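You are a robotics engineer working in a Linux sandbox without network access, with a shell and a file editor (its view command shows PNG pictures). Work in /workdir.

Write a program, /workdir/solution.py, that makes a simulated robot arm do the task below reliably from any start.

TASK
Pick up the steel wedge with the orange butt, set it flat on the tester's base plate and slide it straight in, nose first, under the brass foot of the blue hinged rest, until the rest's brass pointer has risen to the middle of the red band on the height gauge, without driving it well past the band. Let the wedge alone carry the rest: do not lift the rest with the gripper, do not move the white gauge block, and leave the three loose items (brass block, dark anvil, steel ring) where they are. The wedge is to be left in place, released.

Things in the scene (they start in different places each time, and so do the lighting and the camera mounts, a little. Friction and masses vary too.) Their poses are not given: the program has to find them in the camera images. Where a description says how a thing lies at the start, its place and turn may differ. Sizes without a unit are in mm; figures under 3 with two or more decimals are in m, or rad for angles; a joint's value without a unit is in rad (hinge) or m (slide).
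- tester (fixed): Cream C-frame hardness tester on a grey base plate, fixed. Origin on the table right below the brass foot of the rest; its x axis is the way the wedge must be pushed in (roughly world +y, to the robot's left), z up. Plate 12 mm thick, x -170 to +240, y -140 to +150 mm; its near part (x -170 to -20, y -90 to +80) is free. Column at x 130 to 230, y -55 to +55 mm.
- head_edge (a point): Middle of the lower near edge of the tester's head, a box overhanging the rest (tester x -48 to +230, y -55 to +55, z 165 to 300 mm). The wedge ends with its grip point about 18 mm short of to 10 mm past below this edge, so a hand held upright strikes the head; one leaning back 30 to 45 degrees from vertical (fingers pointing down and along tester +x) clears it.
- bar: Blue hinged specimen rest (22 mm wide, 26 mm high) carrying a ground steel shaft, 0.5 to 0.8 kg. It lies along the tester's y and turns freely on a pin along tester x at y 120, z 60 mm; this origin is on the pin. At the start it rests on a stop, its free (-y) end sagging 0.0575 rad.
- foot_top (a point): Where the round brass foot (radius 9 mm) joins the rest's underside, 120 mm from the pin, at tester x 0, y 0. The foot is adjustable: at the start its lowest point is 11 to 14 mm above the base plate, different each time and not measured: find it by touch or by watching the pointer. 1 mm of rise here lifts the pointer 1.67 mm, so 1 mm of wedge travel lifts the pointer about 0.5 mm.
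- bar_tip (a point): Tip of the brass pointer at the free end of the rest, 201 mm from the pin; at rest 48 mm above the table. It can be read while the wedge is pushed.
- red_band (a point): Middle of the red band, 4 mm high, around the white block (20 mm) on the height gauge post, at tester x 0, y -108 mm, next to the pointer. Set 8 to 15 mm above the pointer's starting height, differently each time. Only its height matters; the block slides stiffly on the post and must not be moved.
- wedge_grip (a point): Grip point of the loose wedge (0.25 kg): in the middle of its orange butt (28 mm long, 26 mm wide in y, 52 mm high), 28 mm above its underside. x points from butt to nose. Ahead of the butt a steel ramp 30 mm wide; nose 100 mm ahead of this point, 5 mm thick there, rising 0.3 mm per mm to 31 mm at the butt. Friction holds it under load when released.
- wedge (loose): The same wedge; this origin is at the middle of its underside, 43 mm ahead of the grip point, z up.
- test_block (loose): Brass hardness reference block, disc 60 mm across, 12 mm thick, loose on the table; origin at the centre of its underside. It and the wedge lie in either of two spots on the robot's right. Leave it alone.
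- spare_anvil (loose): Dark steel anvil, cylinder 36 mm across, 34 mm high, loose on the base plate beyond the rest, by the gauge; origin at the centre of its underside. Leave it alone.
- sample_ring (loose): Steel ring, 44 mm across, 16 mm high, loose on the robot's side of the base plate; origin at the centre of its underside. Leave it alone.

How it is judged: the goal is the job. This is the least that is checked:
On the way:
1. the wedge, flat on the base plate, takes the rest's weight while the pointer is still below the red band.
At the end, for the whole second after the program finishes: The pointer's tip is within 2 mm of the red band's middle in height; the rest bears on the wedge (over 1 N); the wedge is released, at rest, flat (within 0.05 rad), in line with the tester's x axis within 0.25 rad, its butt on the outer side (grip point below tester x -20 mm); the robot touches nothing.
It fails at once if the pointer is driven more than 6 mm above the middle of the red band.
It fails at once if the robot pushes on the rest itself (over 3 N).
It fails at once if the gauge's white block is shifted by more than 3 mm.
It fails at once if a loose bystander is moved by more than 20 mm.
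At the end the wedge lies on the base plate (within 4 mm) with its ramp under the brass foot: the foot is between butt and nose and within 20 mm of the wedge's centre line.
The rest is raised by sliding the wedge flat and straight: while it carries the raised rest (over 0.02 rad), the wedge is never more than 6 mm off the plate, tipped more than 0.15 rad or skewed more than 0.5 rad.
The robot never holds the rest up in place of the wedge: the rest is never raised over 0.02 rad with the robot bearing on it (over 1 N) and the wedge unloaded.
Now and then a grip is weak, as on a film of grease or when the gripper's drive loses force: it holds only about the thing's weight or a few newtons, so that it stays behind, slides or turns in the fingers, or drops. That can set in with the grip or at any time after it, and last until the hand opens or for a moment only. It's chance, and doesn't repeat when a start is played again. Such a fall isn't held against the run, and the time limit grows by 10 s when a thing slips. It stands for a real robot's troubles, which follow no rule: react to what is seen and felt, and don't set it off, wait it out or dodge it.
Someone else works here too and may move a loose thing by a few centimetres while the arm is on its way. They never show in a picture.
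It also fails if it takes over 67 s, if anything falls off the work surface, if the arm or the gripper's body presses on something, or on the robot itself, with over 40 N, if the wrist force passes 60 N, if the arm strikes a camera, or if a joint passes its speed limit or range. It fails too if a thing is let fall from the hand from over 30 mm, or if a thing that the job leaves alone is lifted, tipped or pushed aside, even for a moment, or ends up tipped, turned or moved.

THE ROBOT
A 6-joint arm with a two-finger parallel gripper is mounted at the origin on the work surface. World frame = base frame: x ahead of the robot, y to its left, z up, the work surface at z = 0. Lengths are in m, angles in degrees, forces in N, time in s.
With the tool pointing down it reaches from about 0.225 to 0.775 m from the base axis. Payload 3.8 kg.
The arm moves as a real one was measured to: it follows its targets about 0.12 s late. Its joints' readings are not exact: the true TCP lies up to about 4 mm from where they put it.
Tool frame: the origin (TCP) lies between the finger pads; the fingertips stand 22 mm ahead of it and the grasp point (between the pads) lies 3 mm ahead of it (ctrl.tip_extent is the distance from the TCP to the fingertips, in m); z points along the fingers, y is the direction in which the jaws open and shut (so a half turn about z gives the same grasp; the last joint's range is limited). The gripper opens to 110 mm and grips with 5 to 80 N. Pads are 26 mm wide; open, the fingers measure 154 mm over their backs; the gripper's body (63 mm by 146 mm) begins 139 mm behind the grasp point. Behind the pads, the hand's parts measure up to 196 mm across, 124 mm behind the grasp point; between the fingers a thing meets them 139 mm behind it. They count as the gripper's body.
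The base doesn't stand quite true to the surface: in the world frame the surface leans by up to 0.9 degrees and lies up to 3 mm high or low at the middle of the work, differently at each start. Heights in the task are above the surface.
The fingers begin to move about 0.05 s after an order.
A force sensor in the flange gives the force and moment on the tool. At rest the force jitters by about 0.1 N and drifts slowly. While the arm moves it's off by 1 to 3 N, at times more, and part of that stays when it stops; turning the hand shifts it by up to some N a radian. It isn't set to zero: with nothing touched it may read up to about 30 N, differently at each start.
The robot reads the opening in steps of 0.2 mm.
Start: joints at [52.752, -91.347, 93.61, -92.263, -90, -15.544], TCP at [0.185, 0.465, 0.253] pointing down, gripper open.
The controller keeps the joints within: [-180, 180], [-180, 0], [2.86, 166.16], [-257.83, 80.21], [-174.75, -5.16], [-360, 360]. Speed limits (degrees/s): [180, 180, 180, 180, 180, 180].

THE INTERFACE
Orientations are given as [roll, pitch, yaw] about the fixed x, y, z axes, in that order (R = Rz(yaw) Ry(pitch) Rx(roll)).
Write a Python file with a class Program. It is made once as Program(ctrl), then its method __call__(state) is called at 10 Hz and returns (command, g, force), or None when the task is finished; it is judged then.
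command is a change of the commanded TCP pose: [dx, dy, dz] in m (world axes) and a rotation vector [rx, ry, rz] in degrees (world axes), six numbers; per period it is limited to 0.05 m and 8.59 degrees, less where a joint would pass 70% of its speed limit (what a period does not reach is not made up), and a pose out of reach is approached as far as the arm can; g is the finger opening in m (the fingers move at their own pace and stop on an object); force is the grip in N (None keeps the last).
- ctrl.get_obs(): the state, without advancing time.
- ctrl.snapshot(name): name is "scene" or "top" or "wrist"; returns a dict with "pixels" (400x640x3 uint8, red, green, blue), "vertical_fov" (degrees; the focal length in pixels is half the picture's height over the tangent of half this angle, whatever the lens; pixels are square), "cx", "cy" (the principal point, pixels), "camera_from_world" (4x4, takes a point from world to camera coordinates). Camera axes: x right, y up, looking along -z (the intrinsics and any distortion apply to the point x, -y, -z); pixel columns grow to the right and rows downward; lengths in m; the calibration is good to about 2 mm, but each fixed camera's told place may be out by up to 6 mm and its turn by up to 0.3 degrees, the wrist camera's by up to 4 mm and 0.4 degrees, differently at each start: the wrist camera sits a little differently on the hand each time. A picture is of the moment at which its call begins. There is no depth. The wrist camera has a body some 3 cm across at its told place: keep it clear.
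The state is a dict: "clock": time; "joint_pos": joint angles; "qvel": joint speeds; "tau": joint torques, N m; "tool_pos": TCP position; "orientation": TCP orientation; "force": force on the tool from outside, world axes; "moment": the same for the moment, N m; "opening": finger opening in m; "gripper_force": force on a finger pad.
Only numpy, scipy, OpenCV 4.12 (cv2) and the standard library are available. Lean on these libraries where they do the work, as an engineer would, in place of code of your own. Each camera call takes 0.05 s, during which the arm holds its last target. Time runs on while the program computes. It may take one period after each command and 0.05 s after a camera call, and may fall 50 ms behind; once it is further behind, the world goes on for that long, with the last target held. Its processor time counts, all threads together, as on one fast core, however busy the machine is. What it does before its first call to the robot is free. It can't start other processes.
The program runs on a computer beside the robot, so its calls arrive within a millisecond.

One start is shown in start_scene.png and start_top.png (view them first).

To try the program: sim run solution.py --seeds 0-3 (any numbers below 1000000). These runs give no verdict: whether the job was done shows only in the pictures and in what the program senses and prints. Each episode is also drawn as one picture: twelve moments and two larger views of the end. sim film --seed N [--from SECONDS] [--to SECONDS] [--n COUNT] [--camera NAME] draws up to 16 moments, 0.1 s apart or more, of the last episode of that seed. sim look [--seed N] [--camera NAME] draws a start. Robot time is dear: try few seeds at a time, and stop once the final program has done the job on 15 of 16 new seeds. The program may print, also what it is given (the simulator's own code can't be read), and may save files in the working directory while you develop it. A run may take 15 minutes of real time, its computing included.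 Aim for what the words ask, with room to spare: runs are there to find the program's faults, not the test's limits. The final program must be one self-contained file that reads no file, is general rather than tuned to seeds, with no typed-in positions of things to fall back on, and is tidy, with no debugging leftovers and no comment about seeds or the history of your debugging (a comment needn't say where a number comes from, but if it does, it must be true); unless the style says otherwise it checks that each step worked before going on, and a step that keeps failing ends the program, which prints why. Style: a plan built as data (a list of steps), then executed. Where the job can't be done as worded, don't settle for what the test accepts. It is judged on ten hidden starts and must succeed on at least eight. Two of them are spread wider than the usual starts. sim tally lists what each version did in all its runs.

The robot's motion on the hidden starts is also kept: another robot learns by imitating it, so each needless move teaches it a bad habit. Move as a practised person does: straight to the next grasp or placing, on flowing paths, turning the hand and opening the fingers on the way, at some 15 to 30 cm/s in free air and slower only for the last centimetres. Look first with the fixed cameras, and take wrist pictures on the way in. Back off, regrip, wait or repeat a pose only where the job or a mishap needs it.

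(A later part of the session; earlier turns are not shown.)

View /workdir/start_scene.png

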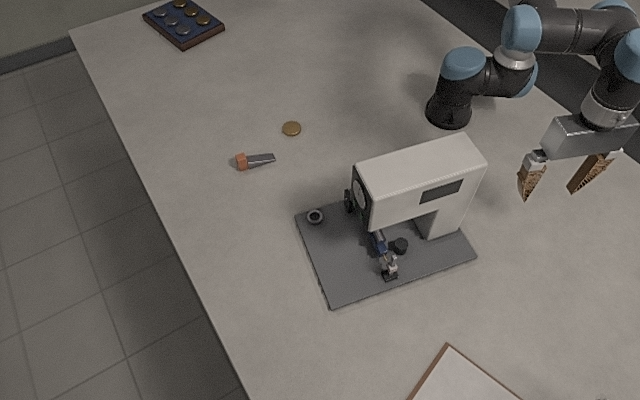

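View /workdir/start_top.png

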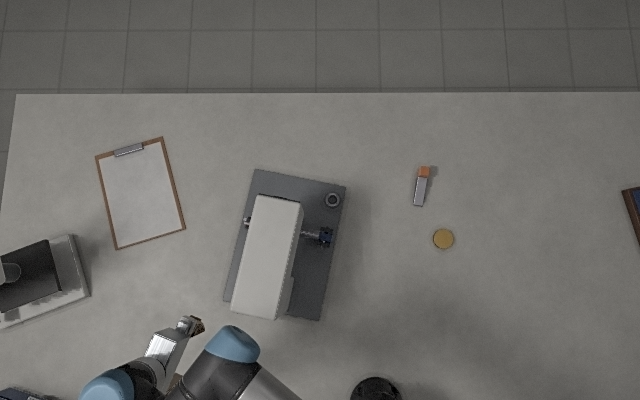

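```bash
cd /workdir && cat -n solution.py | sed -n 1,480p
```

```bash
cd /workdir && cat -n solution.py | sed -n 481,1000p
```

```bash
cd /workdir && cat devtail.py mkinj.sh t9.py rect.py; sim tally | tail -60
```

```text
     1	"""Slide a wedge under the tester's hinged rest until the pointer stands at the red band.
     2	
     3	The tester and the wedge are found with the fixed cameras and then tracked with the wrist
     4	camera by fitting their edges. The wedge is held by its butt with the hand leaning back and the
     5	wrist camera on the side away from the tester's head. The band's height above the pointer is read
     6	in passing; during the push the rest's rise is watched between the fingers.
     7	
     8	Poses are 4x4 matrices, lengths are in m (solids are written in mm), angles in rad.
     9	The wedge's frame has its origin on the underside below the grip point, x towards the nose.
    10	"""
    11	from collections import Counter, namedtuple
    12	from copy import copy
    13	from itertools import product
    14	
    15	import cv2
    16	import numpy as np
    17	from numpy.linalg import inv, norm
    18	from scipy.ndimage import gaussian_filter1d, minimum_filter1d
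    19	from scipy.optimize import least_squares
    20	from scipy.spatial import ConvexHull
    21	from scipy.spatial.transform import Rotation
    22	
    23	MM = 1e-3
    24	PERIOD, SNAPSHOT_TIME, LAST_RETRY_TIME = 0.1, 0.05, 55.0
    25	
    26	PLATE_TOP = 0.012
    27	HEAD_FRONT = -0.048
    28	PIN_Y, PIN_Z, POINTER_ARM, REST_SAG = 0.120, 0.060, 0.201, 0.0575
    29	POINTER_PER_TRAVEL, LEAST_RISE = 0.5, 0.008
    30	REST_EDGE_X, REST_EDGE_Z = -0.0107, -0.0126     # the rest's rounded lower near edge, from its axis
    31	BAND_FACE_X, BAND_Y = -0.0105, -0.108
    32	
    33	GRASP_POINT = np.array([-0.009, 0.0, 0.034])    # on the butt: the pads stay behind the wider ramp
    34	MAX_LEAN = 24                                   # degrees
    35	SET_DOWN_X = -0.115                             # the nose is just short of the rest
    36	CARRY_Z = 0.046                                 # low, yet over the ring on the plate
    37	CROSSING_Z = 0.355                              # TCP height over the tester's head
    38	APPROACH_OPENING, FULL_OPENING = 0.070, 0.110
    39	CARRY_GRIP, SETTLE_GRIP, PUSH_GRIP = 60, 15, 35  # N; the light grip lets the wedge settle flat
    40	POINTER_TOLERANCE = 0.0012
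    41	
    42	
    43	class Mishap(Exception):
    44	    """A step did not work."""
    45	
    46	
    47	# ---------------------------------------------------------------- geometry
    48	
    49	def pose(position=(0, 0, 0), rotvec=(0, 0, 0)):
    50	    T = np.eye(4)
    51	    T[:3, :3] = Rotation.from_rotvec(rotvec).as_matrix()
    52	    T[:3, 3] = position
    53	    return T
    54	
    55	
    56	def rotvec_of(T):
    57	    return Rotation.from_matrix(T[:3, :3]).as_rotvec()
    58	
    59	
    60	def yaw_of(T):
    61	    return np.arctan2(T[1, 0], T[0, 0])
    62	
    63	
    64	def levelled(T):
    65	    return pose(T[:3, 3], (0, 0, yaw_of(T)))
    66	
    67	
    68	def apply(T, points):
    69	    return np.asarray(points) @ T[:3, :3].T + T[:3, 3]
    70	
    71	
    72	def between(A, B, share):
    73	    """The pose that lies the given share of the way from A to B."""
    74	    step = inv(A) @ B
    75	    return A @ pose(share * step[:3, 3], share * rotvec_of(step))
    76	
    77	
    78	def hand_on_wedge(lean):
    79	    """The tool's pose in the wedge's frame; the wrist camera is on the tool's -x side."""
    80	    s, c = np.sin(lean), np.cos(lean)
    81	    T = np.eye(4)
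    82	    T[:3, :3] = [[c, 0, s], [0, -1, 0], [s, 0, -c]]
    83	    T[:3, 3] = GRASP_POINT - 0.003 * T[:3, 2]
    84	    return T
    85	
    86	
    87	class Solid:
    88	    """A convex body with the eight corners (mm) of a box, possibly tapered."""
    89	
    90	    def __init__(self, corners):
    91	        self.corners = np.array(corners, float) * MM
    92	        self.planes = np.unique(ConvexHull(self.corners).equations.round(6), axis=0)
    93	        self.edges = [(self.corners[a], self.corners[a | bit])
    94	                      for a in range(8) for bit in (1, 2, 4) if not a & bit]
    95	
    96	    def hides(self, eye, points, margin):
    97	        normals = self.planes[:, :3]
    98	        start = normals @ eye + self.planes[:, 3] - margin
    99	        rate = (points - eye) @ normals.T
   100	        t = -start / np.where(rate == 0, 1e-12, rate)
   101	        enter, leave = np.where(rate < 0, t, 0).max(1), np.where(rate >= 0, t, 1).min(1)
   102	        return enter < np.minimum(leave, 1)
   103	
   104	    def distance(self, points):
   105	        """Distance of points from the body's bounding box."""
   106	        return norm(points - np.clip(points, self.corners.min(0), self.corners.max(0)), axis=-1)
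   107	
   108	
   109	def box(xs, ys, zs):
   110	    return Solid([(x, y, z) for x in xs for y in ys for z in zs])
   111	
   112	
   113	PLATE = box((-170, 240), (-140, 150), (0, 12))
   114	HEAD = box((-48, 230), (-55, 55), (165, 300))
   115	COLUMN = box((130, 230), (-55, 55), (12, 165))
   116	BUTT = box((-13.4, 13.4), (-12.4, 12.4), (0, 51.4))     # rounded edges make it look this small
   117	RAMP = Solid([(x, y, z) for x, top in ((13.4, 31), (100, 5)) for y in (-15, 15) for z in (0, top)])
   118	BUTT_GLOW = box((-16, 16.5), (-15, 15), (0, 54))        # how far its colour spreads in a picture
   119	REST = box((-11, 11), (-65, 130), (40, 100))
   120	HAND_BODY = box((-25, 25), (-90, 90), (-200, -145.5))
   121	BODY_CORNER, FINGER_CORNER = np.array([0.0315, 0, -0.136]), np.array([0.013, 0, 0.022])
   122	
   123	
   124	def hand_solids(opening):
   125	    """The parts of the hand that stand in the wrist camera's view, in the tool frame."""
   126	    gap = opening / 2 / MM
   127	    solids = [HAND_BODY]
   128	    for side in (-1, 1):
   129	        solids.append(Solid([(x, side * (gap + y), z) for x in (-13, 13)
   130	                             for z, thick in ((22, 2), (-105, 36)) for y in (0, thick)]))
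   131	        solids.append(box((-15, 15), (side * (gap + 10), side * (gap + 38)), (-143, -105)))
   132	    return solids
   133	
   134	
   135	def arm_fits(hand, tester, clearance=0.025):
   136	    """Whether the arm reaches a tool pose with a bent elbow and its upper arm clear of the head."""
   137	    upper, fore, offset, wrist_link, tool_length, radius = 0.425, 0.392, 0.134, 0.1, 0.32, 0.055
   138	    shoulder, up = np.array([0, 0, 0.163]), np.array([0, 0, 1.0])
   139	    wrist = hand[:3, 3] - tool_length * hand[:3, 2]
   140	    turn = np.arctan2(wrist[1], wrist[0]) - np.arcsin(min(offset / norm(wrist[:2]), 1))
   141	    ahead = np.array([np.cos(turn), np.sin(turn), 0])
   142	    left = np.cross(up, ahead)
   143	    link = np.cross(hand[:3, 2], left)
   144	    span = wrist - offset * left - wrist_link * link / norm(link) - shoulder
   145	    length = norm(span)
   146	    if length > 0.805:
   147	        return False
   148	    rise = (np.arctan2(span @ up, span @ ahead)
   149	            + np.arccos((upper ** 2 + length ** 2 - fore ** 2) / (2 * upper * length)))
   150	    elbow = shoulder + upper * (np.cos(rise) * ahead + np.sin(rise) * up)
   151	    axis = np.vstack([np.linspace(shoulder, elbow, 30) + offset * left,
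   152	                      np.linspace(elbow, elbow + offset * left, 8)])
   153	    return HEAD.distance(apply(inv(tester), axis)).min() - radius > clearance
   154	
   155	
   156	def trajectory(waypoints, period, acceleration=0.7):
   157	    """Poses, one per period, along (pose, speed) waypoints with rounded corners, rest to rest."""
   158	    origin = pose(rotvec=rotvec_of(waypoints[0][0]))
   159	    lever = 0.2                                  # a turn counts as this much travel per rad
   160	    knots = np.array([np.r_[T[:3, 3], lever * rotvec_of(T @ origin.T), v] for T, v in waypoints])
   161	    knots = knots[np.r_[True, norm(np.diff(knots[:, :6], axis=0), axis=1) > 1e-4]]
   162	    if len(knots) < 2:
   163	        return [waypoints[-1][0]]
   164	    u = np.linspace(0, 1, 30)[1:, None]
   165	    pieces = [knots[:1]]
   166	    for a, b, c in zip(knots, knots[1:], knots[2:]):
   167	        before, after = norm((a - b)[:6]), norm((c - b)[:6])
   168	        radius = min(before / 2, after / 2, 0.08)
   169	        enter, leave = b + (a - b) * radius / before, b + (c - b) * radius / after
   170	        pieces += [pieces[-1][-1] * (1 - u) + enter * u,
   171	                   enter * (1 - u) ** 2 + 2 * u * (1 - u) * b + leave * u ** 2]
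   172	    path = np.vstack(pieces + [pieces[-1][-1] * (1 - u) + knots[-1] * u])
   173	    path = path[np.r_[True, norm(np.diff(path[:, :6], axis=0), axis=1) > 1e-7]]
   174	
   175	    steps = np.diff(path[:, :6], axis=0)
   176	    ds = norm(steps, axis=1)
   177	    bend = norm(np.diff(steps / ds[:, None], axis=0), axis=1) / ds[1:]
   178	    speed = np.r_[0, np.minimum(path[1:-1, 6], np.sqrt(1.5 * acceleration / (bend + 1e-6))), 0]
   179	    for i, d in enumerate(ds):
   180	        speed[i + 1] = min(speed[i + 1], np.sqrt(speed[i] ** 2 + 2 * acceleration * d))
   181	    for i, d in reversed(list(enumerate(ds))):
   182	        speed[i] = min(speed[i], np.sqrt(speed[i + 1] ** 2 + 2 * acceleration * d))
   183	    time = np.r_[0, np.cumsum(2 * ds / (speed[1:] + speed[:-1]))]
   184	    ticks = np.linspace(0, time[-1], int(np.ceil(time[-1] / period)) + 1)[1:]
   185	    samples = np.stack([np.interp(ticks, time, column) for column in path.T], 1)
   186	    return [pose(s[:3], s[3:6] / lever) @ origin for s in samples]
   187	
   188	
   189	# ---------------------------------------------------------------- vision
   190	
   191	class View:
   192	    """A picture with its camera; blockers are (solid, pose) pairs that stand in the view."""
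   193	
   194	    def __init__(self, shot, correction=np.eye(4), hand=None):
   195	        self.rgb = shot["pixels"].astype(np.float32)
   196	        self.focal = 0.5 * self.rgb.shape[0] / np.tan(np.radians(shot["vertical_fov"]) / 2)
   197	        self.centre = np.array([shot["cx"], shot["cy"]])
   198	        self.from_world = np.asarray(shot["camera_from_world"]) @ correction
   199	        self.eye = inv(self.from_world)[:3, 3]
   200	        self.hand, self.blockers = hand, []
   201	
   202	    def with_blockers(self, solids, place):
   203	        view = copy(self)
   204	        view.blockers = self.blockers + [(solid, place) for solid in solids]
   205	        return view
   206	
   207	    def project(self, points):
   208	        p = apply(self.from_world, points)
   209	        return self.centre + self.focal * p[..., :2] * [1, -1] / np.maximum(-p[..., 2:], MM)
   210	
   211	    def point_at_height(self, pixel, z):
   212	        ray = np.r_[(pixel - self.centre) * [1, -1] / self.focal, -1] @ self.from_world[:3, :3]
   213	        return self.eye + ray * (z - self.eye[2]) / ray[2]
   214	
   215	    def sample(self, pixels):
   216	        return cv2.remap(self.rgb, pixels.astype(np.float32), None, cv2.INTER_LINEAR,
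   217	                         borderMode=cv2.BORDER_REPLICATE)
   218	
   219	    def sees(self, T, points, own_solids=()):
   220	        """Which points of a body at pose T are in the picture and not hidden."""
   221	        world = apply(T, points)
   222	        pixels = self.project(world)
   223	        seen = ((pixels > 4) & (pixels < np.array(self.rgb.shape[1::-1]) - 5)).all(1)
   224	        eye = apply(inv(T), self.eye)
   225	        for solid in own_solids:
   226	            seen &= ~solid.hides(eye, points, -0.3 * MM)
   227	        for solid, place in self.blockers:
   228	            to_local = inv(place)
   229	            seen &= ~solid.hides(apply(to_local, self.eye), apply(to_local, world), MM)
   230	        return seen
   231	
   232	
   233	def blueness(rgb):
   234	    return (rgb[..., 2] - rgb[..., 0]) / (rgb[..., 2] + rgb[..., 0] + 20)
   235	
   236	
   237	def orangeness(rgb):
   238	    return (rgb[..., 0] - 1.5 * rgb[..., 1] + 0.5 * rgb[..., 2]) / 150
   239	
   240	
   241	def peak_position(response, coordinates, score=None):
   242	    """Interpolated place and height of the best peak in each row of a response."""
   243	    rows = np.arange(len(response))
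   244	    i = (response if score is None else score)[:, 1:-1].argmax(1) + 1
   245	    a, b, c = response[rows, i - 1], response[rows, i], response[rows, i + 1]
   246	    shift = np.clip(0.5 * (a - c) / np.minimum(a - 2 * b + c, -1e-9), -0.5, 0.5)
   247	    return coordinates[i] + shift * (coordinates[1] - coordinates[0]), b * (b >= np.maximum(a, c))
   248	
   249	
   250	class Outline:
   251	    """Points on a body's edges, to be found in pictures.
   252	
   253	    With a colour measure, only a rise of that colour towards each edge's `inward` side counts,
   254	    which shadows cannot imitate; without one, any contrast does.
   255	    """
   256	
   257	    def __init__(self, edges, spacing, solids=(), colour=None, inward=None):
   258	        counts = [int(np.clip(norm(b - a) / spacing, 2, 24)) for a, b in edges]
   259	        self.points = np.vstack([np.linspace(a, b, n + 2)[1:-1] for (a, b), n in zip(edges, counts)])
   260	        self.along = np.repeat([(b - a) / norm(b - a) for a, b in edges], counts, axis=0)
   261	        self.inward = None if colour is None else np.repeat(inward, counts, axis=0)
   262	        self.solids, self.colour = solids, colour
   263	
   264	    def in_view(self, view, T):
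   265	        seen = view.sees(T, self.points, self.solids)
   266	        if self.colour:                          # from the outward side the colour ends elsewhere
   267	            seen &= ((apply(inv(T), view.eye) - self.points) * self.inward).sum(1) > 0
   268	        return seen
   269	
   270	    def find(self, view, T, chosen, reach):
   271	        """Search `reach` pixels across the edges: (pixels, normals, offsets, weights)."""
   272	        points = self.points[chosen]
   273	        pixels = view.project(apply(T, points))
   274	        tangents = view.project(apply(T, points + MM * self.along[chosen])) - pixels
   275	        tangents /= norm(tangents, axis=1, keepdims=True) + 1e-9
   276	        normals = tangents[:, ::-1] * [1, -1]
   277	        if self.colour:
   278	            inward = view.project(apply(T, points + MM * self.inward[chosen])) - pixels
   279	            normals *= np.sign((inward * normals).sum(1, keepdims=True))
   280	        across = np.arange(-reach - 1, reach + 1.1, 0.5)
   281	        lines = pixels[:, None] + across[:, None] * normals[:, None]
   282	        shifts = (-3, -1.5, 0, 1.5, 3) if self.colour else (-1.5, 0, 1.5)
   283	        profiles = np.mean([view.sample(lines + s * tangents[:, None]) for s in shifts], 0)
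   284	        if self.colour:
   285	            rise = 8 * gaussian_filter1d(self.colour(profiles), 2.4, axis=1, order=1, mode="nearest")
   286	            offsets, strength = peak_position(rise, across)
   287	            return pixels, normals, offsets, np.clip((strength - 0.008) / 0.04, 0, 1)
   288	        change = 2 * np.gradient(np.log(profiles + 15), axis=1)
   289	        grey = change.mean(2, keepdims=True)
   290	        contrast = np.sqrt(grey[..., 0] ** 2 + 3 * ((change - grey) ** 2).sum(2))
   291	        peaks = contrast >= np.maximum(np.roll(contrast, 1, 1), np.roll(contrast, -1, 1))
   292	        score = peaks * np.minimum(contrast, 0.3) * np.exp(-(across / reach) ** 2)
   293	        offsets, strength = peak_position(contrast, across, score)
   294	        return pixels, normals, offsets, np.clip((strength - 0.02) / 0.08, 0, 1)
   295	
   296	
   297	class Track:
   298	    """The pose of a body at rest, fitted to its outline in all the pictures accepted so far."""
   299	
   300	    def __init__(self, outline, guess, spread):
   301	        self.outline, self.guess, self.spread = outline, guess, np.array(spread)
   302	        self.pose, self.sightings, self.quality = guess, [], 0.0
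   303	
   304	    def update(self, view, reaches, least_quality=0.0):
   305	        """Add a picture if enough of the outline is found in it; returns whether it was."""
   306	        seen = self.outline.in_view(view, self.pose)
   307	        if seen.sum() < 12:
   308	            return False
   309	        T, points = self.pose, self.outline.points[seen]
   310	        for reach in reaches:
   311	            pixels, normals, offsets, weights = self.outline.find(view, T, seen, reach)
   312	            # Each edge found gives a plane through the camera, scaled to yield pixels off the edge.
   313	            side = ((pixels - view.centre) * normals).sum(1) + offsets
   314	            depth = -apply(view.from_world @ T, points)[:, 2:]
   315	            planes = np.c_[view.focal * normals * [1, -1], side] / depth @ view.from_world[:3]
   316	            sighting = np.c_[points, planes, weights]
   317	            T = self._solve(np.vstack(self.sightings + [sighting]), T, 0.3 * reach)
   318	        # The edges across a long body must match too, or it could be anywhere along its length.
   319	        matched = np.minimum(2 * weights, 1) * (np.abs(self._misses(sighting, T)) < 1.3)
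   320	        crosswise = matched[np.abs(self.outline.along[seen, 1]) > 0.9]
   321	        self.quality = min(matched.mean(), crosswise.mean() + 0.1 if len(crosswise) else 1)
   322	        if self.quality < least_quality:
   323	            return False
   324	        self.pose = T
   325	        self.sightings = self.sightings[-15:] + [sighting]
   326	        for rows in self.sightings:              # older pictures, from further away, count for less
   327	            rows[:, 7] *= 0.88
   328	        return True
   329	
   330	    @staticmethod
   331	    def _misses(rows, T):
   332	        return (apply(T, rows[:, :3]) * rows[:, 3:6]).sum(1) + rows[:, 6]
   333	
   334	    def _solve(self, rows, start, tolerance):
   335	        def moved(x):
   336	            return start @ pose(*np.split(x * self.spread, 2))
   337	
   338	        def residuals(x):
   339	            T = moved(x)
   340	            miss, stray = self._misses(rows, T), inv(self.guess) @ T
   341	            robust = np.sign(miss) * tolerance * np.sqrt(np.log1p((miss / tolerance) ** 2))
   342	            return np.r_[0.6 * np.sqrt(rows[:, 7]) * robust, np.r_[stray[:3, 3], rotvec_of(stray)] / self.spread]
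   343	
   344	        return moved(least_squares(residuals, np.zeros(6), ftol=1e-2, max_nfev=8).x)
   345	
   346	
   347	def segments(*pairs):
   348	    return [(np.array(a) * MM, np.array(b) * MM) for a, b in pairs]
   349	
   350	
   351	def rest_edge(y):
   352	    """Points at tester y on the lower near edge of the rest, while it lies on its stop."""
   353	    y = np.asarray(y)
   354	    return np.stack([np.full_like(y, REST_EDGE_X), y, PIN_Z + REST_EDGE_Z - REST_SAG * (PIN_Y - y)], -1)
   355	
   356	
   357	WEDGE_OUTLINE = Outline(BUTT.edges + RAMP.edges, 0.005, (BUTT, RAMP))
   358	BUTT_ENDS = Outline(segments(((-13.4, -7, 0), (-13.4, 7, 0)), ((13.4, -7, 51.4), (13.4, 7, 51.4))),
   359	                    0.004, colour=orangeness, inward=[(0, 0, 1), (-1, 0, 0)])
   360	TESTER_FAR = Outline(PLATE.edges + HEAD.edges, 0.015, (PLATE, HEAD, COLUMN))
   361	TESTER_NEAR = Outline(
   362	    segments(((-170, -140, 0), (-170, 150, 0)), ((-170, -140, 12), (-25, -140, 12)),
   363	             ((-170, 150, 12), (-25, 150, 12)), ((-11, -63.5, 38), (-11, -65, 60)))
   364	    + [tuple(rest_edge([-0.06, 0.095]) + [0, 0, 0.5 * MM])],
   365	    0.003, (PLATE, HEAD), blueness, [(0, 0, 1), (0, 1, 0), (0, -1, 0), (0, 1, 0), (0, 0, 1)])
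   366	
   367	
   368	def find_tester(top, scene):
   369	    """The tester's pose: a search for its dark plate and bright head from above, then edge fits."""
   370	    cell, border = 0.005, 60
   371	    xs, ys = np.arange(-0.1, 1.1, cell), np.arange(-0.7, 0.9, cell)
   372	    grid_x, grid_y = np.meshgrid(xs, ys)
   373	    layers = []
   374	    for solid, polarity in ((PLATE, 1), (HEAD, -1)):
   375	        height = np.full_like(grid_x, solid.corners[-1, 2])
   376	        plan = np.log(top.sample(top.project(np.dstack([grid_x, grid_y, height]))).mean(2) + 5)
   377	        slopes = np.gradient(cv2.GaussianBlur(plan, (0, 0), 1.2))[::-1]
   378	        layers.append((solid.corners[[1, 5, 7, 3], :2], polarity * np.clip(slopes, -0.05, 0.05)))
   379	    best_score, guess = -np.inf, None
   380	    for yaw in np.radians(np.arange(0, 360, 4)):
   381	        score = np.zeros((len(ys) - 2 * border, len(xs) - 2 * border), np.float32)
   382	        for corners, (slope_x, slope_y) in layers:
   383	            corners = corners @ pose(rotvec=(0, 0, yaw))[:2, :2].T
   384	            for a, b in zip(corners, np.roll(corners, -1, 0)):
   385	                dx, dy = ((b - a) / norm(b - a)).tolist()
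   386	                outward = dy * slope_x - dx * slope_y
   387	                for point in np.linspace(a, b, int(norm(b - a) / 0.04) + 2)[1:-1]:
   388	                    i, j = np.round(point / cell).astype(int) + border
   389	                    score += outward[j:j + score.shape[0], i:i + score.shape[1]]
   390	        _, peak, _, (i, j) = cv2.minMaxLoc(score)
   391	        if peak > best_score:
   392	            best_score, guess = peak, pose((xs[i + border], ys[j + border], 0), (0, 0, yaw))
   393	    fits = []
   394	    for view in (top, scene):
   395	        track = Track(TESTER_FAR, guess, [0.02, 0.02, 0.001, 0.002, 0.002, 0.1])
   396	        if track.update(view, (6, 4, 3, 2), 0.45):
   397	            fits.append(levelled(track.pose))
   398	    return between(fits[0], fits[-1], 0.5) if fits else None
   399	
   400	
   401	def orange_spots(view, height):
   402	    """World points at the given height behind the orange patches of about the butt's size."""
   403	    r, g, b = cv2.split(cv2.blur(view.rgb, (2, 2)))
   404	    mask = (r > 1.15 * g) & (r - g > 1.15 * (g - b)) & (r > 0.35 * np.median(r[::8, ::8]))
   405	    mask = cv2.morphologyEx(mask.astype(np.uint8), cv2.MORPH_OPEN, np.ones((3, 3), np.uint8))
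   406	    _, _, stats, centres = cv2.connectedComponentsWithStats(mask)
   407	    spots = []
   408	    for area, centre in zip(stats[1:, cv2.CC_STAT_AREA], centres[1:]):
   409	        point = view.point_at_height(centre, height)
   410	        if 3e-4 < area * (norm(point - view.eye) / view.focal) ** 2 < 4e-3 and norm(point[:2]) < 0.85:
   411	            spots.append(point)
   412	    return spots
   413	
   414	
   415	def wedge_track(guess, height_spread=0.0015):
   416	    return Track(WEDGE_OUTLINE, guess, [0.01, 0.01, height_spread, 0.004, 0.004, 0.2])
   417	
   418	
   419	def find_wedge(view, surface_at):
   420	    """A Track of the upright wedge in a picture, or None; surface_at gives the height under a point."""
   421	    ramp = np.flatnonzero(WEDGE_OUTLINE.points[:, 0] > 0.03)[::4]
   422	    found = []
   423	    for spot in orange_spots(view, 0.028):
   424	        floor = surface_at(spot)
   425	        spot = view.point_at_height(view.project(spot), floor + 0.028)
   426	        guesses = [pose((*spot[:2], floor), (0, 0, yaw)) for yaw in np.radians(np.arange(0, 360, 8))]
   427	        scores = np.array([WEDGE_OUTLINE.find(view, T, ramp, 4)[3].mean() for T in guesses])
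   428	        scores *= scores >= np.maximum(np.roll(scores, 1), np.roll(scores, -1))
   429	        for i, shift in product(np.argsort(-scores)[:3], (0, 0.007, -0.007)):
   430	            track = wedge_track(guesses[i] @ pose((shift, 0, 0)))
   431	            if track.update(view, (6, 3, 2), 0.55):
   432	                if track.quality > 0.8:
   433	                    return track
   434	                found.append(track)
   435	    return max(found, key=lambda track: track.quality, default=None)
   436	
   437	
   438	def find_camera_mount(view, opening):
   439	    """Where the fingers appear to be in the tool frame, which gives the wrist camera's misplacement."""
   440	    view.blockers, edges = [], []
   441	    for y in (-opening / 2 / MM, opening / 2 / MM):
   442	        edges += segments(((-13, y, 21), (13, y, 21)), ((13, y, 21), (13, y, -70)),
   443	                          ((-13, y, 21), (-13, y, -70)))
   444	    track = Track(Outline(edges, 0.005), view.hand, [0.003] * 3 + [0.004] * 3)
   445	    return inv(view.hand) @ track.pose if track.update(view, (10, 8, 5, 3, 2), 0.5) else None
   446	
   447	
   448	def pointer_rise(view, tester, y_range, rise_range, by_brightness=False):
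   449	    """How far the pointer is above its resting height, by the rest's lower edge, or None.
   450	
   451	    The edge is where the blue begins. Against a bright background the drop in brightness
   452	    next to that is sharper; `by_brightness` allows its use.
   453	    """
   454	    rises, ys = np.arange(*rise_range, 0.0003), np.arange(*y_range, 0.001)
   455	    lift = np.outer((PIN_Y - ys) / POINTER_ARM, rises)
   456	    grid = rest_edge(ys)[:, None] + lift[..., None] * [0, 0, 1]
   457	    # The power evens out the pull of a bright background on the edge's place.
   458	    light = (view.sample(view.project(apply(tester, grid))) / 60) ** 1.25
   459	    seen = view.sees(tester, grid.reshape(-1, 3), (HEAD,)).reshape(lift.shape)
   460	    seen = minimum_filter1d(seen, 15, axis=1)
   461	    count = seen.sum(0)
   462	
   463	    def steepest(channel, allowed):
   464	        slope = gaussian_filter1d(channel, 5, axis=1, order=1, mode="nearest")
   465	        slope = (slope * seen).sum(0, keepdims=True) / np.maximum(count, 6)
   466	        return np.ravel(peak_position(slope, rises, slope * allowed))
   467	
   468	    rise, strength = steepest(light[..., 2] - light[..., 0], True)
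   469	    if strength < 0.004:
   470	        return None
   471	    if by_brightness:
   472	        sharp_rise, drop = steepest(-light[..., 1], np.abs(rises - rise) < 0.005)
   473	        rise = sharp_rise if drop > 0.03 else rise
   474	    return rise if np.interp(rise, rises, minimum_filter1d(count, 5)) >= 6 else None
   475	
   476	
   477	def band_height(view, tester):
   478	    """Height of the middle of the red band in the tester's frame, or None if it is not in view."""
   479	    heights = np.arange(0.046, 0.074, 0.00025)
   480	    ys = BAND_Y + np.linspace(-0.006, 0.006, 9)
```

```text
   481	    face = np.array([[(BAND_FACE_X, y, z) for z in heights] for y in ys])
   482	    rgb = view.sample(view.project(apply(tester, face))).mean(0)
   483	    red = rgb[:, 0] - rgb[:, 1]
   484	    red -= np.median(red)
   485	    middle = heights[red.argmax()]
   486	    corners = np.array([(BAND_FACE_X, y, middle + dz) for y in ys[[0, -1]] for dz in (-0.003, 0.003)])
   487	    if red.max() < 7 or not view.sees(tester, corners, (HEAD,)).all():
   488	        return None
   489	    weights = np.maximum(red - 0.3 * red.max(), 0) * (np.abs(heights - middle) < 0.006)
   490	    return np.average(heights, weights=weights)
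   491	
   492	
   493	def read_gauge(views, tester):
   494	    """How far the pointer is below the middle of the band, or None if the pictures do not show it.
   495	
   496	    The band is compared with the rest's free end in the same picture or, counting for less, in
   497	    one taken close by. Pictures in which a millimetre of height looks larger count for more.
   498	    """
   499	    readings, weights = [], []
   500	    for view in views:
   501	        band = band_height(view, tester)
   502	        if band is None:
   503	            continue
   504	        scale = norm(np.diff(view.project(apply(tester, [(0, BAND_Y, band), (0, BAND_Y, band + MM)])), axis=0))
   505	        for apart, other in sorted(((norm(v.eye - view.eye), v) for v in views), key=lambda pair: pair[0])[:4]:
   506	            rise = pointer_rise(other, tester, (-0.058, -0.028), (-0.008, 0.024), by_brightness=True)
   507	            if rise is not None and apart < 0.06:
   508	                readings.append(band - (PIN_Z - POINTER_ARM * REST_SAG + rise))
   509	                weights.append(scale ** 4 / (1 + (apart / 0.015) ** 2))
   510	                break
   511	    return np.average(readings, weights=weights) if readings else None
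   512	
   513	
   514	# ---------------------------------------------------------------- the plan
   515	
   516	Step = namedtuple("Step", "name recovery resume tries")
   517	
   518	# When a step fails, its recovery moves are made and the plan is taken up again at `resume`.
   519	PLAN = [
   520	    Step("survey", recovery=[], resume="survey", tries=3),
   521	    Step("approach", recovery=["relocate"], resume="approach", tries=4),
   522	    Step("grasp", recovery=["let_go", "relocate"], resume="approach", tries=4),
   523	    Step("carry", recovery=["put_down", "let_go", "relocate"], resume="approach", tries=4),
   524	    Step("seat", recovery=["put_down", "let_go", "relocate"], resume="approach", tries=3),
   525	    Step("push", recovery=["let_go", "relocate"], resume="approach", tries=4),
   526	    Step("release", recovery=[], resume="release", tries=2),
   527	    Step("read_pointer", recovery=["shift_view"], resume="read_pointer", tries=3),
   528	    Step("check", recovery=["relocate"], resume="approach", tries=3),
   529	]
   530	
   531	
   532	class Program:
   533	    """Runs PLAN. Each step is a generator that yields one command per period or raises Mishap."""
   534	
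   535	    def __init__(self, ctrl):
   536	        self.ctrl = ctrl
   537	        self.state = self.target = None          # the latest state; the commanded tool pose
   538	        self.opening, self.grip = FULL_OPENING, CARRY_GRIP
   539	        self.mount = np.eye(4)                   # correction of the wrist camera's told place
   540	        self.tester = self.wedge = None          # Tracks
   541	        self.held = None                         # the tool's pose in the wedge's frame
   542	        self.butt_marks = None                   # where the held butt's ends are in the picture
   543	        self.passing_views = []                  # pictures taken before the first push
   544	        self.needed_rise = None                  # of the pointer
   545	        self.rise_goal = None                    # what the rest should read between the fingers
   546	        self.end_x = None                        # tester x of the wedge with the pointer at the band
   547	        self.shortfall = None                    # how far below the band the pointer was left
   548	        self.free_force = None                   # force reading with the wedge hanging free
   549	        self.commands = self.execute()
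   550	
   551	    def __call__(self, state):
   552	        self.state = state
   553	        if self.target is None:
   554	            self.target = self.hand()
   555	        return next(self.commands, None)
   556	
   557	    def execute(self):
   558	        queue, failures = list(PLAN), Counter()
   559	        while queue:
   560	            step = queue.pop(0)
   561	            try:
   562	                yield from getattr(self, step.name)()
   563	            except Mishap as mishap:
   564	                failures[step.name] += 1
   565	                print(f"{self.state['clock']:.1f} s, {step.name}: {mishap}")
   566	                if failures[step.name] >= step.tries or self.state["clock"] > LAST_RETRY_TIME:
   567	                    print(f"Giving up: '{step.name}' keeps failing or time is short ({mishap}).")
   568	                    return
   569	                resume = [planned.name for planned in PLAN].index(step.resume)
   570	                queue = [Step(name, step.recovery[i:], step.resume, tries=3)
   571	                         for i, name in enumerate(step.recovery)] + PLAN[resume:]
   572	
   573	    # ------------------------------------------------------------ moving and sensing
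   574	
   575	    def hand(self):
   576	        turn = Rotation.from_euler("xyz", self.state["orientation"], degrees=True)
   577	        return pose(self.state["tool_pos"], turn.as_rotvec())
   578	
   579	    def command(self, target=None):
   580	        """The command that takes the commanded pose to `target`, or holds it."""
   581	        target = self.target if target is None else target
   582	        change = np.r_[target[:3, 3] - self.target[:3, 3], np.degrees(rotvec_of(target @ inv(self.target)))]
   583	        self.target = target
   584	        return change, self.opening, self.grip
   585	
   586	    def halt(self):
   587	        """The command that stops the lagging arm about where it is."""
   588	        return self.command(between(self.target, self.hand(), 0.5))
   589	
   590	    def move(self, *targets, speed=0.15):
   591	        waypoints = [self.target] + [self.within_reach(target) for target in targets]
   592	        for target in trajectory([(T, speed) for T in waypoints], PERIOD):
   593	            yield self.command(target)
   594	
   595	    def look(self, holding=False):
   596	        """A wrist picture, corrected for the camera's mount."""
   597	        self.state = self.ctrl.get_obs()
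   598	        shot, hand = self.ctrl.snapshot("wrist"), self.hand()
   599	        view = View(shot, hand @ self.mount @ inv(hand), hand)
   600	        view = view.with_blockers(hand_solids(self.state["opening"]), hand)
   601	        return view.with_blockers((BUTT_GLOW, RAMP), hand @ inv(self.held)) if holding else view
   602	
   603	    def on_tester(self, x, y, z):
   604	        """A level pose in line with the tester, at a point of its frame."""
   605	        return levelled(self.tester.pose @ pose((x, y, z)))
   606	
   607	    def in_tester(self, T):
   608	        return inv(self.tester.pose) @ T
   609	
   610	    def surface_at(self, point):
   611	        x, y, _ = apply(inv(self.tester.pose), point)
   612	        on_plate = PLATE.distance(np.array([x, y, 0])) == 0
   613	        return apply(self.tester.pose, (x, y, PLATE_TOP if on_plate else 0))[2]
   614	
   615	    def lined_up(self):
   616	        """Whether the wedge lies on the plate where it can be pushed in."""
   617	        wedge = self.in_tester(self.wedge.pose)
   618	        x, y, _ = wedge[:3, 3]
   619	        return -0.15 < x < 0 and abs(y) < 0.007 and abs(yaw_of(wedge)) < 0.08
   620	
   621	    def watch_tester(self, view):
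   622	        """Until the first push, refine the tester's pose and keep the picture for reading the gauge."""
   623	        if self.needed_rise is None:
   624	            self.tester.update(view, (8, 4, 2) if len(self.tester.sightings) > 2 else (18, 8, 4, 2), 0.25)
   625	            self.passing_views.append(view)
   626	
   627	    def watch_wedge(self, view):
   628	        """Refine the wedge's pose, or find it anew if it was moved; returns whether it was seen."""
   629	        view = view.with_blockers((HEAD, REST), self.tester.pose)
   630	        if self.wedge.update(view, (3, 2) if self.wedge.sightings else (6, 3, 2), 0.6):
   631	            return True
   632	        height = self.wedge.pose[2, 3] - self.surface_at(self.wedge.pose[:3, 3])
   633	        found = find_wedge(view, lambda point: self.surface_at(point) + height)
   634	        if found and not self.wedge.sightings:
   635	            found.spread = self.wedge.spread
   636	        self.wedge = found or self.wedge
   637	        return found is not None
   638	
   639	    def find_butt_marks(self, view):
   640	        _, _, offsets, weights = BUTT_ENDS.find(view, view.hand @ inv(self.held), slice(None), 12)
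   641	        return np.median(np.where(weights > 0.2, offsets, np.inf).reshape(2, -1), axis=1)
   642	
   643	    def has_slipped(self, view, pixels):
   644	        """Whether the wedge is gone or has shifted in the wrist picture by more than `pixels`."""
   645	        shift = np.abs(self.find_butt_marks(view) - self.butt_marks).max()
   646	        return self.state["opening"] < 0.02 or shift > pixels
   647	
   648	    def carry_route(self, start):
   649	        """(wedge pose, speed) waypoints from where it lies to just above the plate before the foot."""
   650	        x, y, _ = self.in_tester(start)[:3, 3]
   651	        route = []
   652	        if y < 0.16 and x > SET_DOWN_X - 0.005:              # its nose may be under the rest
   653	            route.append((pose((0, 0, 0.002)) @ start, 0.05))
   654	            start = pose(self.tester.pose[:3, 0] * (SET_DOWN_X - 0.015 - x)) @ start
   655	            route.append((pose((0, 0, 0.002)) @ start, 0.1))
   656	        on_free_part = abs(y) < 0.05
   657	        route.append((pose((0, 0, 0.012 if on_free_part else CARRY_Z)) @ start, 0.15))
   658	        if x > -0.1 and 0.16 < y < 0.3:                      # go round the rest's hinge
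   659	            route.append((self.on_tester(-0.1, 0.235, CARRY_Z), 0.22))
   660	        if y > 0.22 or (y > 0.16 and x > -0.135):
   661	            route.append((self.on_tester(-0.14, 0.18, CARRY_Z + 0.004), 0.22))
   662	        if y > 0.09:
   663	            route.append((self.on_tester(-0.136, 0.065, CARRY_Z), 0.16))
   664	        if not on_free_part:
   665	            route.append((self.on_tester(SET_DOWN_X - 0.004, 0, CARRY_Z - 0.006), 0.14))
   666	        return route + [(self.on_tester(SET_DOWN_X, 0, PLATE_TOP + 0.004), 0.05)]
   667	
   668	    def choose_grasp(self):
   669	        """The grasp leaning furthest from the head with which the arm can make the moves to come."""
   670	        wedge = levelled(self.wedge.pose)
   671	        places = [wedge] + ([] if self.lined_up() else [T for T, _ in self.carry_route(wedge)])
   672	        for reserve, clearance in ((pose((-0.006, 0, 0)), 0.025), (np.eye(4), 0.012)):
   673	            for lean in range(MAX_LEAN, -1, -1):
   674	                held = hand_on_wedge(np.radians(lean))
   675	                if all(arm_fits(place @ reserve @ held, self.tester.pose, clearance) for place in places):
   676	                    return held
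   677	        raise Mishap("the wedge or the tester is out of the arm's reach")
   678	
   679	    def within_reach(self, hand):
   680	        """A tool pose, made more upright and then drawn in as far as the arm needs it."""
   681	        for _ in range(60):
   682	            if arm_fits(hand, self.tester.pose):
   683	                break
   684	            if hand[2, 0] > 0:
   685	                hand = hand @ pose(rotvec=(0, -0.02, 0))
   686	            else:
   687	                hand = pose(-0.005 * hand[:3, 3] * [1, 1, 0]) @ hand
   688	        return hand
   689	
   690	    def approach_route(self, grasp):
   691	        """(tool pose, speed) waypoints to a grasp, over the tester's head if it is in the way."""
   692	        start, above = self.target, self.within_reach(grasp @ pose((0, 0, -0.085)))
   693	        offset = inv(grasp) @ start
   694	        if norm(offset[:2, 3]) < 0.012 and abs(yaw_of(offset)) < 0.15 and norm(offset[:3, 3]) < 0.085:
   695	            return [(start, 0.1), (grasp, 0.06)]
   696	        route = [(start, 0.28)]
   697	        if start[2, 3] < grasp[2, 3] + 0.05:
   698	            route.append((start @ pose((0, 0, -0.06)), 0.15))
   699	        shares = np.linspace(0, 1, 100)
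   700	        line = np.linspace(start[:3, 3], above[:3, 3], len(shares))
   701	        line[:, 2] = HEAD.corners[:, 2].mean()
   702	        over = np.flatnonzero(HEAD.distance(apply(inv(self.tester.pose), line)) < 0.105)
   703	        if len(over) and self.in_tester(start)[0, 3] > 0.1:
   704	            upright = levelled(grasp) @ hand_on_wedge(0)
   705	            for i, lean_share in ((over[0], 0), (over[-1], 0.3)):
   706	                crossing = between(start, between(upright, grasp, lean_share), shares[i])
   707	                crossing[:3, 3] = *line[i, :2], CROSSING_Z
   708	                route.append((self.within_reach(crossing), 0.28))
   709	        return route + [(above, 0.18), (grasp, 0.05)]
   710	
   711	    # ------------------------------------------------------------ the steps
   712	
   713	    def survey(self):
   714	        """Find the tester and the wedge with the fixed cameras; calibrate the wrist camera."""
   715	        top, scene = View(self.ctrl.snapshot("top")), View(self.ctrl.snapshot("scene"))
   716	        tester = find_tester(top, scene)
   717	        if tester is None:
   718	            raise Mishap("the tester is not to be seen")
   719	        self.tester = Track(TESTER_NEAR, tester, [0.008, 0.008, 0.004, 0.008, 0.008, 0.01])
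   720	        self.find_wedge_from_afar(top, scene)
   721	        mount = find_camera_mount(self.look(), self.state["opening"])
   722	        if mount is None:
   723	            raise Mishap("the fingers are not to be seen in the wrist picture")
   724	        self.mount = mount
   725	        yield from ()
   726	
   727	    def find_wedge_from_afar(self, *views):
   728	        for view in views:
   729	            found = find_wedge(view, self.surface_at)
   730	            if found:
   731	                self.wedge = wedge_track(found.pose, height_spread=0.004)
   732	                return
   733	        raise Mishap("no upright wedge is to be seen")
   734	
   735	    def approach(self):
   736	        """Bring the open fingers round the butt, steering by wrist pictures on the way in."""
   737	        self.held, self.opening = self.choose_grasp(), APPROACH_OPENING
   738	        planned = aimed = levelled(self.wedge.pose)
   739	        grasp = planned @ self.held
   740	        path = trajectory(self.approach_route(grasp), PERIOD)
   741	        tick, unseen = 0, 0
   742	        while path:
   743	            to_go = norm(path[0][:3, 3] - grasp[:3, 3])
   744	            if to_go < 0.38 and tick % 2 == 0:
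   745	                view = self.look()
   746	                unseen = 0 if self.watch_wedge(view) else unseen + 1
   747	                if to_go > 0.12:
   748	                    self.watch_tester(view)
   749	            tick += 1
   750	            wedge = levelled(self.wedge.pose)
   751	            miss = norm((inv(aimed) @ wedge)[:3, 3])
   752	            if to_go < 0.08 and unseen > 1:
   753	                raise Mishap("the wedge is not where it was seen")
   754	            if to_go < 0.04 and miss > 0.012:
   755	                raise Mishap("the wedge was moved")
   756	            aimed = between(aimed, wedge, min(0.5, 0.012 / max(miss, MM)))
   757	            yield self.command(aimed @ inv(planned) @ path[0])
   758	            if to_go > 0.09 or miss < 0.012:                 # come down only when over the wedge
   759	                path.pop(0)
   760	
   761	    def grasp(self):
   762	        """Close on the butt and note how it sits between the fingers."""
   763	        self.watch_wedge(self.look())
   764	        grasp = levelled(self.wedge.pose) @ self.held
   765	        if norm(grasp[:3, 3] - self.target[:3, 3]) > 0.006:
   766	            raise Mishap("the wedge is not between the fingers")
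   767	        yield self.command(grasp)
   768	        self.opening, self.grip = 0.0, CARRY_GRIP
   769	        for _ in range(10):
   770	            before = self.state["opening"]
   771	            yield self.command()
   772	            if self.state["opening"] < 0.035 and before - self.state["opening"] < 0.001:
   773	                break
   774	        self.butt_marks = self.find_butt_marks(self.look())
   775	        if not 0.022 < self.state["opening"] < 0.0275 or np.abs(self.butt_marks).max() > 8:
   776	            raise Mishap(f"the butt is not well gripped (opening {self.state['opening'] / MM:.1f} mm)")
   777	        self.free_force = self.state["force"] - [0, 0, 2.5]
   778	
   779	    def carry(self):
   780	        """Carry the wedge low to the plate, watching the grip and reading the gauge in passing."""
   781	        if self.lined_up():
   782	            return
   783	        route = self.carry_route(levelled(self.wedge.pose))
   784	        waypoints = [(self.target, route[0][1])] + [(T @ self.held, speed) for T, speed in route]
   785	        planned = aimed = self.on_tester(SET_DOWN_X, 0, PLATE_TOP)
   786	        path = trajectory(waypoints, PERIOD + SNAPSHOT_TIME)
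   787	        for i, target in enumerate(path):
   788	            if i > 2:                                        # first lift straight
   789	                aimed = between(aimed, self.on_tester(SET_DOWN_X, 0, PLATE_TOP), 0.5)
   790	            yield self.command(aimed @ inv(planned) @ target)
   791	            view = self.look(holding=True)
   792	            if self.has_slipped(view, 3) or self.state["gripper_force"] < CARRY_GRIP / 4:
   793	                yield self.halt()
   794	                raise Mishap("the wedge slipped in the fingers")
   795	            if norm(self.state["force"] - self.free_force) > 18:
   796	                yield self.halt()
   797	                raise Mishap("the wedge ran into something")
   798	            self.watch_tester(view)
   799	
   800	    def seat(self):
   801	        """Lower the wedge until the plate is felt."""
   802	        if self.lined_up():
   803	            return
   804	        place = self.on_tester(SET_DOWN_X, 0, PLATE_TOP) @ self.held
   805	        target = place.copy()
   806	        target[2, 3] = self.target[2, 3]
   807	        yield self.command(target)
   808	        self.free_force, free_moment = self.state["force"], self.state["moment"]
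   809	        while (self.state["force"][2] - self.free_force[2] < 3
   810	               and norm(self.state["moment"] - free_moment) < 0.4):
   811	            if self.target[2, 3] < place[2, 3] - 0.009:
   812	                raise Mishap("the plate was not felt")
   813	            yield self.command(pose((0, 0, -0.0015)) @ self.target)
   814	        if self.state["tool_pos"][2] > place[2, 3] + 0.006:
   815	            raise Mishap("the wedge touched down too high")
   816	        self.grip = SETTLE_GRIP
   817	        yield self.command(pose((0, 0, self.state["tool_pos"][2] - self.target[2, 3] - 0.0004)) @ self.target)
   818	
   819	    def rise_at_foot(self, view, expected):
   820	        """The pointer's rise, by the part of the rest that shows between the fingers, or None."""
   821	        return pointer_rise(view, self.tester.pose, (-0.012, 0.012), (expected - 0.007, expected + 0.007))
   822	
   823	    def room_ahead(self):
   824	        """How much further the hand may go before its body nears the head or a finger the rest."""
   825	        hand = self.in_tester(self.target)
   826	        return min(HEAD_FRONT - 0.005 - apply(hand, BODY_CORNER)[0], -0.019 - apply(hand, FINGER_CORNER)[0])
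   827	
   828	    def feel_for_foot(self, view, x, moments, zeros):
   829	        """Note the rest's reading on its stop and, once the ramp takes the foot, where the push will end."""
   830	        moments.append(self.state["moment"] @ self.tester.pose[:3, 1])
   831	        zero = np.median(zeros[-3:]) if zeros else None
   832	        rise = self.rise_at_foot(view, zero or 0.0)
   833	        felt = len(moments) > 4 and moments[-1] - moments[-3] > 0.35
   834	        seen = None not in (rise, zero) and rise - zero > 0.002
   835	        if x > -0.088 and (felt or seen):
   836	            self.end_x = x - 0.0025 + self.needed_rise / POINTER_PER_TRAVEL
   837	            self.rise_goal = None if zero is None else zero + self.needed_rise
   838	        elif x > -0.058:
   839	            raise Mishap("the ramp does not meet the foot")
   840	        elif rise is not None:
   841	            zeros.append(rise)
   842	
   843	    def end_by_sight(self, view, x):
   844	        """Where the push should end, judging by the rest's rise in this picture, or None."""
   845	        if self.rise_goal is None or self.end_x - x > self.needed_rise / POINTER_PER_TRAVEL:
   846	            return None
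   847	        rise = self.rise_at_foot(view, self.rise_goal - (self.end_x - x) * POINTER_PER_TRAVEL)
   848	        return None if rise is None else x + (self.rise_goal - rise) / POINTER_PER_TRAVEL
   849	
   850	    def push(self):
   851	        """Slide the wedge in, lightly pressed on the plate, until the pointer has risen to the band.
   852	
   853	        Touch gives a first idea of where that is; sight of the rising rest refines it, within bounds.
   854	        If the gauge did not show on the way, the least rise is made and `read_pointer` finds what is left.
   855	        """
   856	        if self.needed_rise is None:
   857	            self.needed_rise = np.clip(read_gauge(self.passing_views, self.tester.pose) or 0, LEAST_RISE, 0.015)
   858	        ahead = self.tester.pose[:3, 0] * [1, 1, 0]
   859	        moments, zeros, ends, step = [], [], [], 0.0
   860	        for tick in range(45):
   861	            view = self.look(holding=True)
   862	            self.wedge = wedge_track(levelled(view.hand @ inv(self.held)))
   863	            x = self.in_tester(self.wedge.pose)[0, 3]
   864	            force = self.state["force"] - self.free_force
   865	            if abs(force @ ahead) > 25:
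   866	                yield self.command(pose(-0.003 * np.sign(step) * ahead) @ self.target)
   867	                raise Mishap("the push is blocked")
   868	            if self.has_slipped(view, 7):
   869	                yield self.halt()
   870	                raise Mishap("the fingers slid along the wedge")
   871	
   872	            if self.shortfall is not None:
   873	                self.end_x = x + self.shortfall / POINTER_PER_TRAVEL
   874	                self.shortfall = self.rise_goal = None
   875	            if self.end_x is None:
   876	                self.feel_for_foot(view, x, moments, zeros)
   877	            if self.end_x is not None:
   878	                ends = ends or [self.end_x]
   879	                end = self.end_by_sight(view, x)
   880	                if end is not None and abs(end - ends[0]) < 0.006:
   881	                    ends.append(end)
   882	                self.end_x = np.median(ends[-3:])
   883	            left = 0.03 if self.end_x is None else self.end_x - x
   884	            if abs(left) < 0.0007 and abs(step) < 0.0012:
   885	                return
   886	
   887	            lag = (self.target[:3, 3] - view.hand[:3, 3]) @ ahead
   888	            step = np.clip(0.7 * (left - lag) + 0.0007 * np.sign(left), -0.002, min(0.005, step + 0.002))
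   889	            room = self.room_ahead()
   890	            if room < 0.0002 and left - lag > 0.001:
   891	                raise Mishap("the hand needs to lean further back to clear the head")
   892	            step = min(step, room)
   893	            lift = np.clip((force[2] - 5) * 0.03 * MM, -0.2 * MM, 0.4 * MM)
   894	            self.grip = SETTLE_GRIP if tick == 0 else PUSH_GRIP
   895	            yield self.command(pose(step * ahead + [0, 0, lift]) @ self.target)
   896	        raise Mishap("the pointer does not come to the band")
   897	
   898	    def let_go(self):
   899	        self.opening = max(self.opening, APPROACH_OPENING)
   900	        for _ in range(10):
   901	            yield self.command()
   902	            if self.state["opening"] > 0.04:
   903	                return
   904	        raise Mishap("the fingers do not open")
   905	
   906	    def release(self):
   907	        """Let go and draw back to where the gauge shows between the open fingers."""
   908	        self.opening = FULL_OPENING
   909	        yield from self.let_go()
   910	        back = self.target @ pose((0, 0, -0.045))
   911	        lookout = pose(-0.05 * self.tester.pose[:3, 1]) @ self.target @ pose((0, 0, -0.075))
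   912	        yield from self.move(back, lookout)
   913	
   914	    def read_pointer(self):
   915	        """Read the pointer against the band, with the wedge alone carrying the rest."""
   916	        yield self.command()
   917	        self.shortfall = read_gauge([self.look(), self.look()], self.tester.pose)
   918	        if self.shortfall is None:
   919	            raise Mishap("the gauge could not be read")
   920	
   921	    def check(self):
   922	        """Finish if the pointer is at the band."""
   923	        verdict = f"the pointer is {-self.shortfall / MM:+.1f} mm from the middle of the band"
   924	        if abs(self.shortfall) > POINTER_TOLERANCE:
   925	            raise Mishap(verdict)
   926	        print(f"Done: {verdict}.")
   927	        yield from ()
   928	
   929	    # ------------------------------------------------------------ recovery
   930	
   931	    def put_down(self):
   932	        """Lower a badly held wedge where it came from or on the plate's free part, whichever is safer."""
   933	        if self.state["opening"] < 0.02:
   934	            return
   935	        here, place = self.target @ inv(self.held), levelled(self.wedge.pose)
   936	        if self.in_tester(here)[1, 3] < 0.13 and norm((here - place)[:2, 3]) > 0.02:
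   937	            place = self.on_tester(SET_DOWN_X - 0.004, 0, PLATE_TOP)
   938	            self.wedge = wedge_track(place)
   939	        down = place @ self.held
   940	        route = [(self.target, 0.04)]
   941	        if norm((here - place)[:2, 3]) > 0.02:               # go higher, as its nose may hang down
   942	            raised, over = pose((0, 0, 0.02)) @ self.target, down.copy()
   943	            over[2, 3] = raised[2, 3]
   944	            route = [(T, 0.15) for T in (self.target, self.within_reach(raised), self.within_reach(over))]
   945	            route.append((pose((0, 0, 0.03)) @ down, 0.04))
   946	        for target in trajectory(route + [(down, 0.025)], PERIOD):
   947	            if self.state["opening"] < 0.02:
   948	                break
   949	            if norm(self.state["force"] - self.free_force) > 9:
   950	                yield self.command(self.hand())
   951	                break
   952	            if norm((target - down)[:2, 3]) < 0.005:
   953	                self.grip = SETTLE_GRIP
   954	            yield self.command(target)
   955	        yield self.command()
   956	
   957	    def shift_view(self):
   958	        """Look at the gauge from a little further back and more squarely."""
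   959	        yield from self.move(pose(self.tester.pose[:3, :3] @ (-0.012, -0.015, 0)) @ self.target)
   960	
   961	    def relocate(self):
   962	        """Find the wedge again: from here, else from higher up, else with the fixed cameras."""
   963	        self.opening = max(self.opening, APPROACH_OPENING)
   964	        yield self.command()
   965	        if self.watch_wedge(self.look()):
   966	            return
   967	        back = self.target @ pose((0, 0, -0.05))
   968	        yield from self.move(back, pose((0, 0, 0.04)) @ back)
   969	        if not self.watch_wedge(self.look()):
   970	            self.find_wedge_from_afar(View(self.ctrl.snapshot("scene")), View(self.ctrl.snapshot("top")))
```

```text

import pickle, os, random
_P=Program
class _Ctrl:
    def __init__(s,c,o): s.c=c;s.o=o
    def get_obs(s): return s.c.get_obs()
    def snapshot(s,n):
        st=s.c.get_obs();sh=s.c.snapshot(n);o=s.o;o.n+=1
        with open(f'{o.dir}/p{o.n:04d}.pkl','wb') as f: pickle.dump((o.tag,n,st,sh),f)
        return sh
class Program(_P):
    def __init__(s,ctrl):
        s.n=0;s.log=[];s.tag='';s.marks=[];k=5
        while True:
            try: os.mkdir(f'L/{k}');break
            except FileExistsError: k+=1
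        s.dir=f'L/{k}';print('log',k);s.k=k
        for n in [p.name for p in PLAN]+['put_down','relocate']:
            def w(n=n,f=getattr(s,n)):
                s.tag=n;s.marks.append('%s %.1f'%(n,s.state['clock']));yield from f()
            setattr(s,n,w)
        super().__init__(_Ctrl(ctrl,s))
    def __call__(s,st):
        r=super().__call__(st);s.log.append((s.tag,st,s.target.copy(),s.opening,s.grip))
        if r is None or len(s.log)%5==0:
            with open(s.dir+'/log.pkl','wb') as f: pickle.dump(dict(log=s.log,mount=s.mount,tester=s.tester.pose,held=s.held),f)
        if r is not None: return s.inject(r)
        np.set_printoptions(precision=1,suppress=True);f=lambda x:x and round(x*1e3,1)
        print(*s.marks,sep=', ')
        print('tester',s.tester.pose[:3,3]*1e3,round(np.degrees(yaw_of(s.tester.pose))),'corr',(inv(s.tester.guess)@s.tester.pose)[:3,3]*1e3,'lean',round(np.degrees(np.arcsin(s.held[0,2]))),'need',f(s.needed_rise),'read',f(read_gauge(s.passing_views,s.tester.pose)),'goal',f(s.rise_goal),'wedge',s.in_tester(s.wedge.pose)[:3,3]*1e3,'marks',s.butt_marks)
    def inject(s,r): return r
# usage: mkinj.sh name kind y
cat solution.py devtail.py > inj_$1.py; cat >> inj_$1.py <<EOF
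    fired=0
    def inject(s,r):
        kind,Y='$2',$3
        if kind=='bias':
            if s.needed_rise is not None and not s.fired: s.needed_rise+=Y;s.fired=1
            return r
        if s.fired==0 and s.tag=='carry' and s.in_tester(s.hand())[1,3]<Y: s.fired=1;print('inject',s.state['clock'])
        if s.fired in(1,2,3):
            if r[1]>.04: s.fired=9
            elif kind=='weak': return r[0],r[1],5.
            elif kind=='blip': s.fired+=2;return r[0],r[1],5.
            else: s.fired+=1;return r[0],.033,r[2]
        return r
EOF
from off import *
import sys
for k in sys.argv[1:]:
    e=load(k);T=e['tester'];s='';V=[]
    for tag,n,st,sh in e['pics']:
        if n=='wrist' and tag in('approach','carry','check','read_pointer'):
            v=mk(st,sh,e['mount'],e['held'] if tag=='carry' else None);b=band_height(v,T);r=[pointer_rise(v,T,(-.058,-.028),(-.008,.024),f) for f in(0,1)]
            if tag in('approach','carry') and 're(' not in s and 'ch(' not in s:V.append(v)
            if b and None not in r: s+=' %s(%.1f,%.1f)'%(tag[:2],*[(b-x)*1e3-48.44 for x in r])
    t=time.process_time();g=read_gauge(V,T);print(k,g and round(g*1e3,1),round(time.process_time()-t,3),s)
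import sys
from off import *
rows=[]
for k in sys.argv[1:]:
    e=load(k);T=e['tester'];row=[]
    W=[(p[0],mk(p[2],p[3],e['mount'],e['held'] if p[0]=='carry' else None)) for p in e['pics'] if p[1]=='wrist']
    G=[(t,v,read_gauge([v],T)) for t,v in W];G=[g for g in G if g[2] is not None]
    for t,v,g in [[x for x in G if x[0] in('approach','carry')][-1] if k!='11' else [x for x in G if x[0]=='read_pointer'][0],G[-1]]:
        ys=np.arange(-.125,-.035,.0001);zs=np.arange(.08,.032,-.0001);Y,Z=np.meshgrid(ys,zs)
        X=np.where(Y<-.09,-.0105,np.where(Y<-.0665,0,-.011))
        uv=v.project(apply(T,np.dstack([X,Y,Z]))).astype('f4');im=np.clip(cv2.remap(v.rgb,uv,None,cv2.INTER_CUBIC)[...,::-1]*1.4,0,255).astype('u1').copy()
        b=band_height(v,T)
        im[int((.08-b)*1e4),::4]=(0,255,0);im[int((.08-b+g)*1e4),2::4]=(255,0,255)
        for d in(-.002,.002): im[int((.08-b+d)*1e4),::16]=(0,255,0)
        cv2.putText(im,'%s %s %.1f'%(k,t,g*1e3),(5,25),0,.9,(0,255,255),2);row.append(im)
    rows.append(np.hstack(row))
cv2.imwrite('a.png',np.vstack(rows))
version 1, probe.py: 10 runs, on seeds 0-1,7-9,11,13-15,17; peak wrist force 0 N, highest fall 0 mm, largest shift of a thing to be left alone 0 mm
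version 2, explore.py: 1 runs, on seeds 0; peak wrist force 7 N, highest fall 0 mm, largest shift of a thing to be left alone 0 mm
version 3, dev.py: 2 runs, on seeds 0-1; peak wrist force 8 N, highest fall 0 mm, largest shift of a thing to be left alone 0 mm
version 4, dev.py: 4 runs, on seeds 6-9; peak wrist force 32 N, highest fall 0 mm, largest shift of a thing to be left alone 2 mm
version 5, dev.py: 4 runs, on seeds 8-11; peak wrist force 18 N, highest fall 0 mm, largest shift of a thing to be left alone 0 mm
version 6, inj_a.py: 1 runs, on seeds 1; peak wrist force 8 N, highest fall 0 mm, largest shift of a thing to be left alone 0 mm
version 7, inj_b.py: 1 runs, on seeds 11; peak wrist force 16 N, highest fall 28 mm, largest shift of a thing to be left alone 0 mm
version 8, inj_c.py: 1 runs, on seeds 9; peak wrist force 7 N, highest fall 0 mm, largest shift of a thing to be left alone 1 mm
version 9, inj_d.py: 1 runs, on seeds 10; peak wrist force 7 N, highest fall 0 mm, largest shift of a thing to be left alone 0 mm
The program as it stands hasn't run.
```

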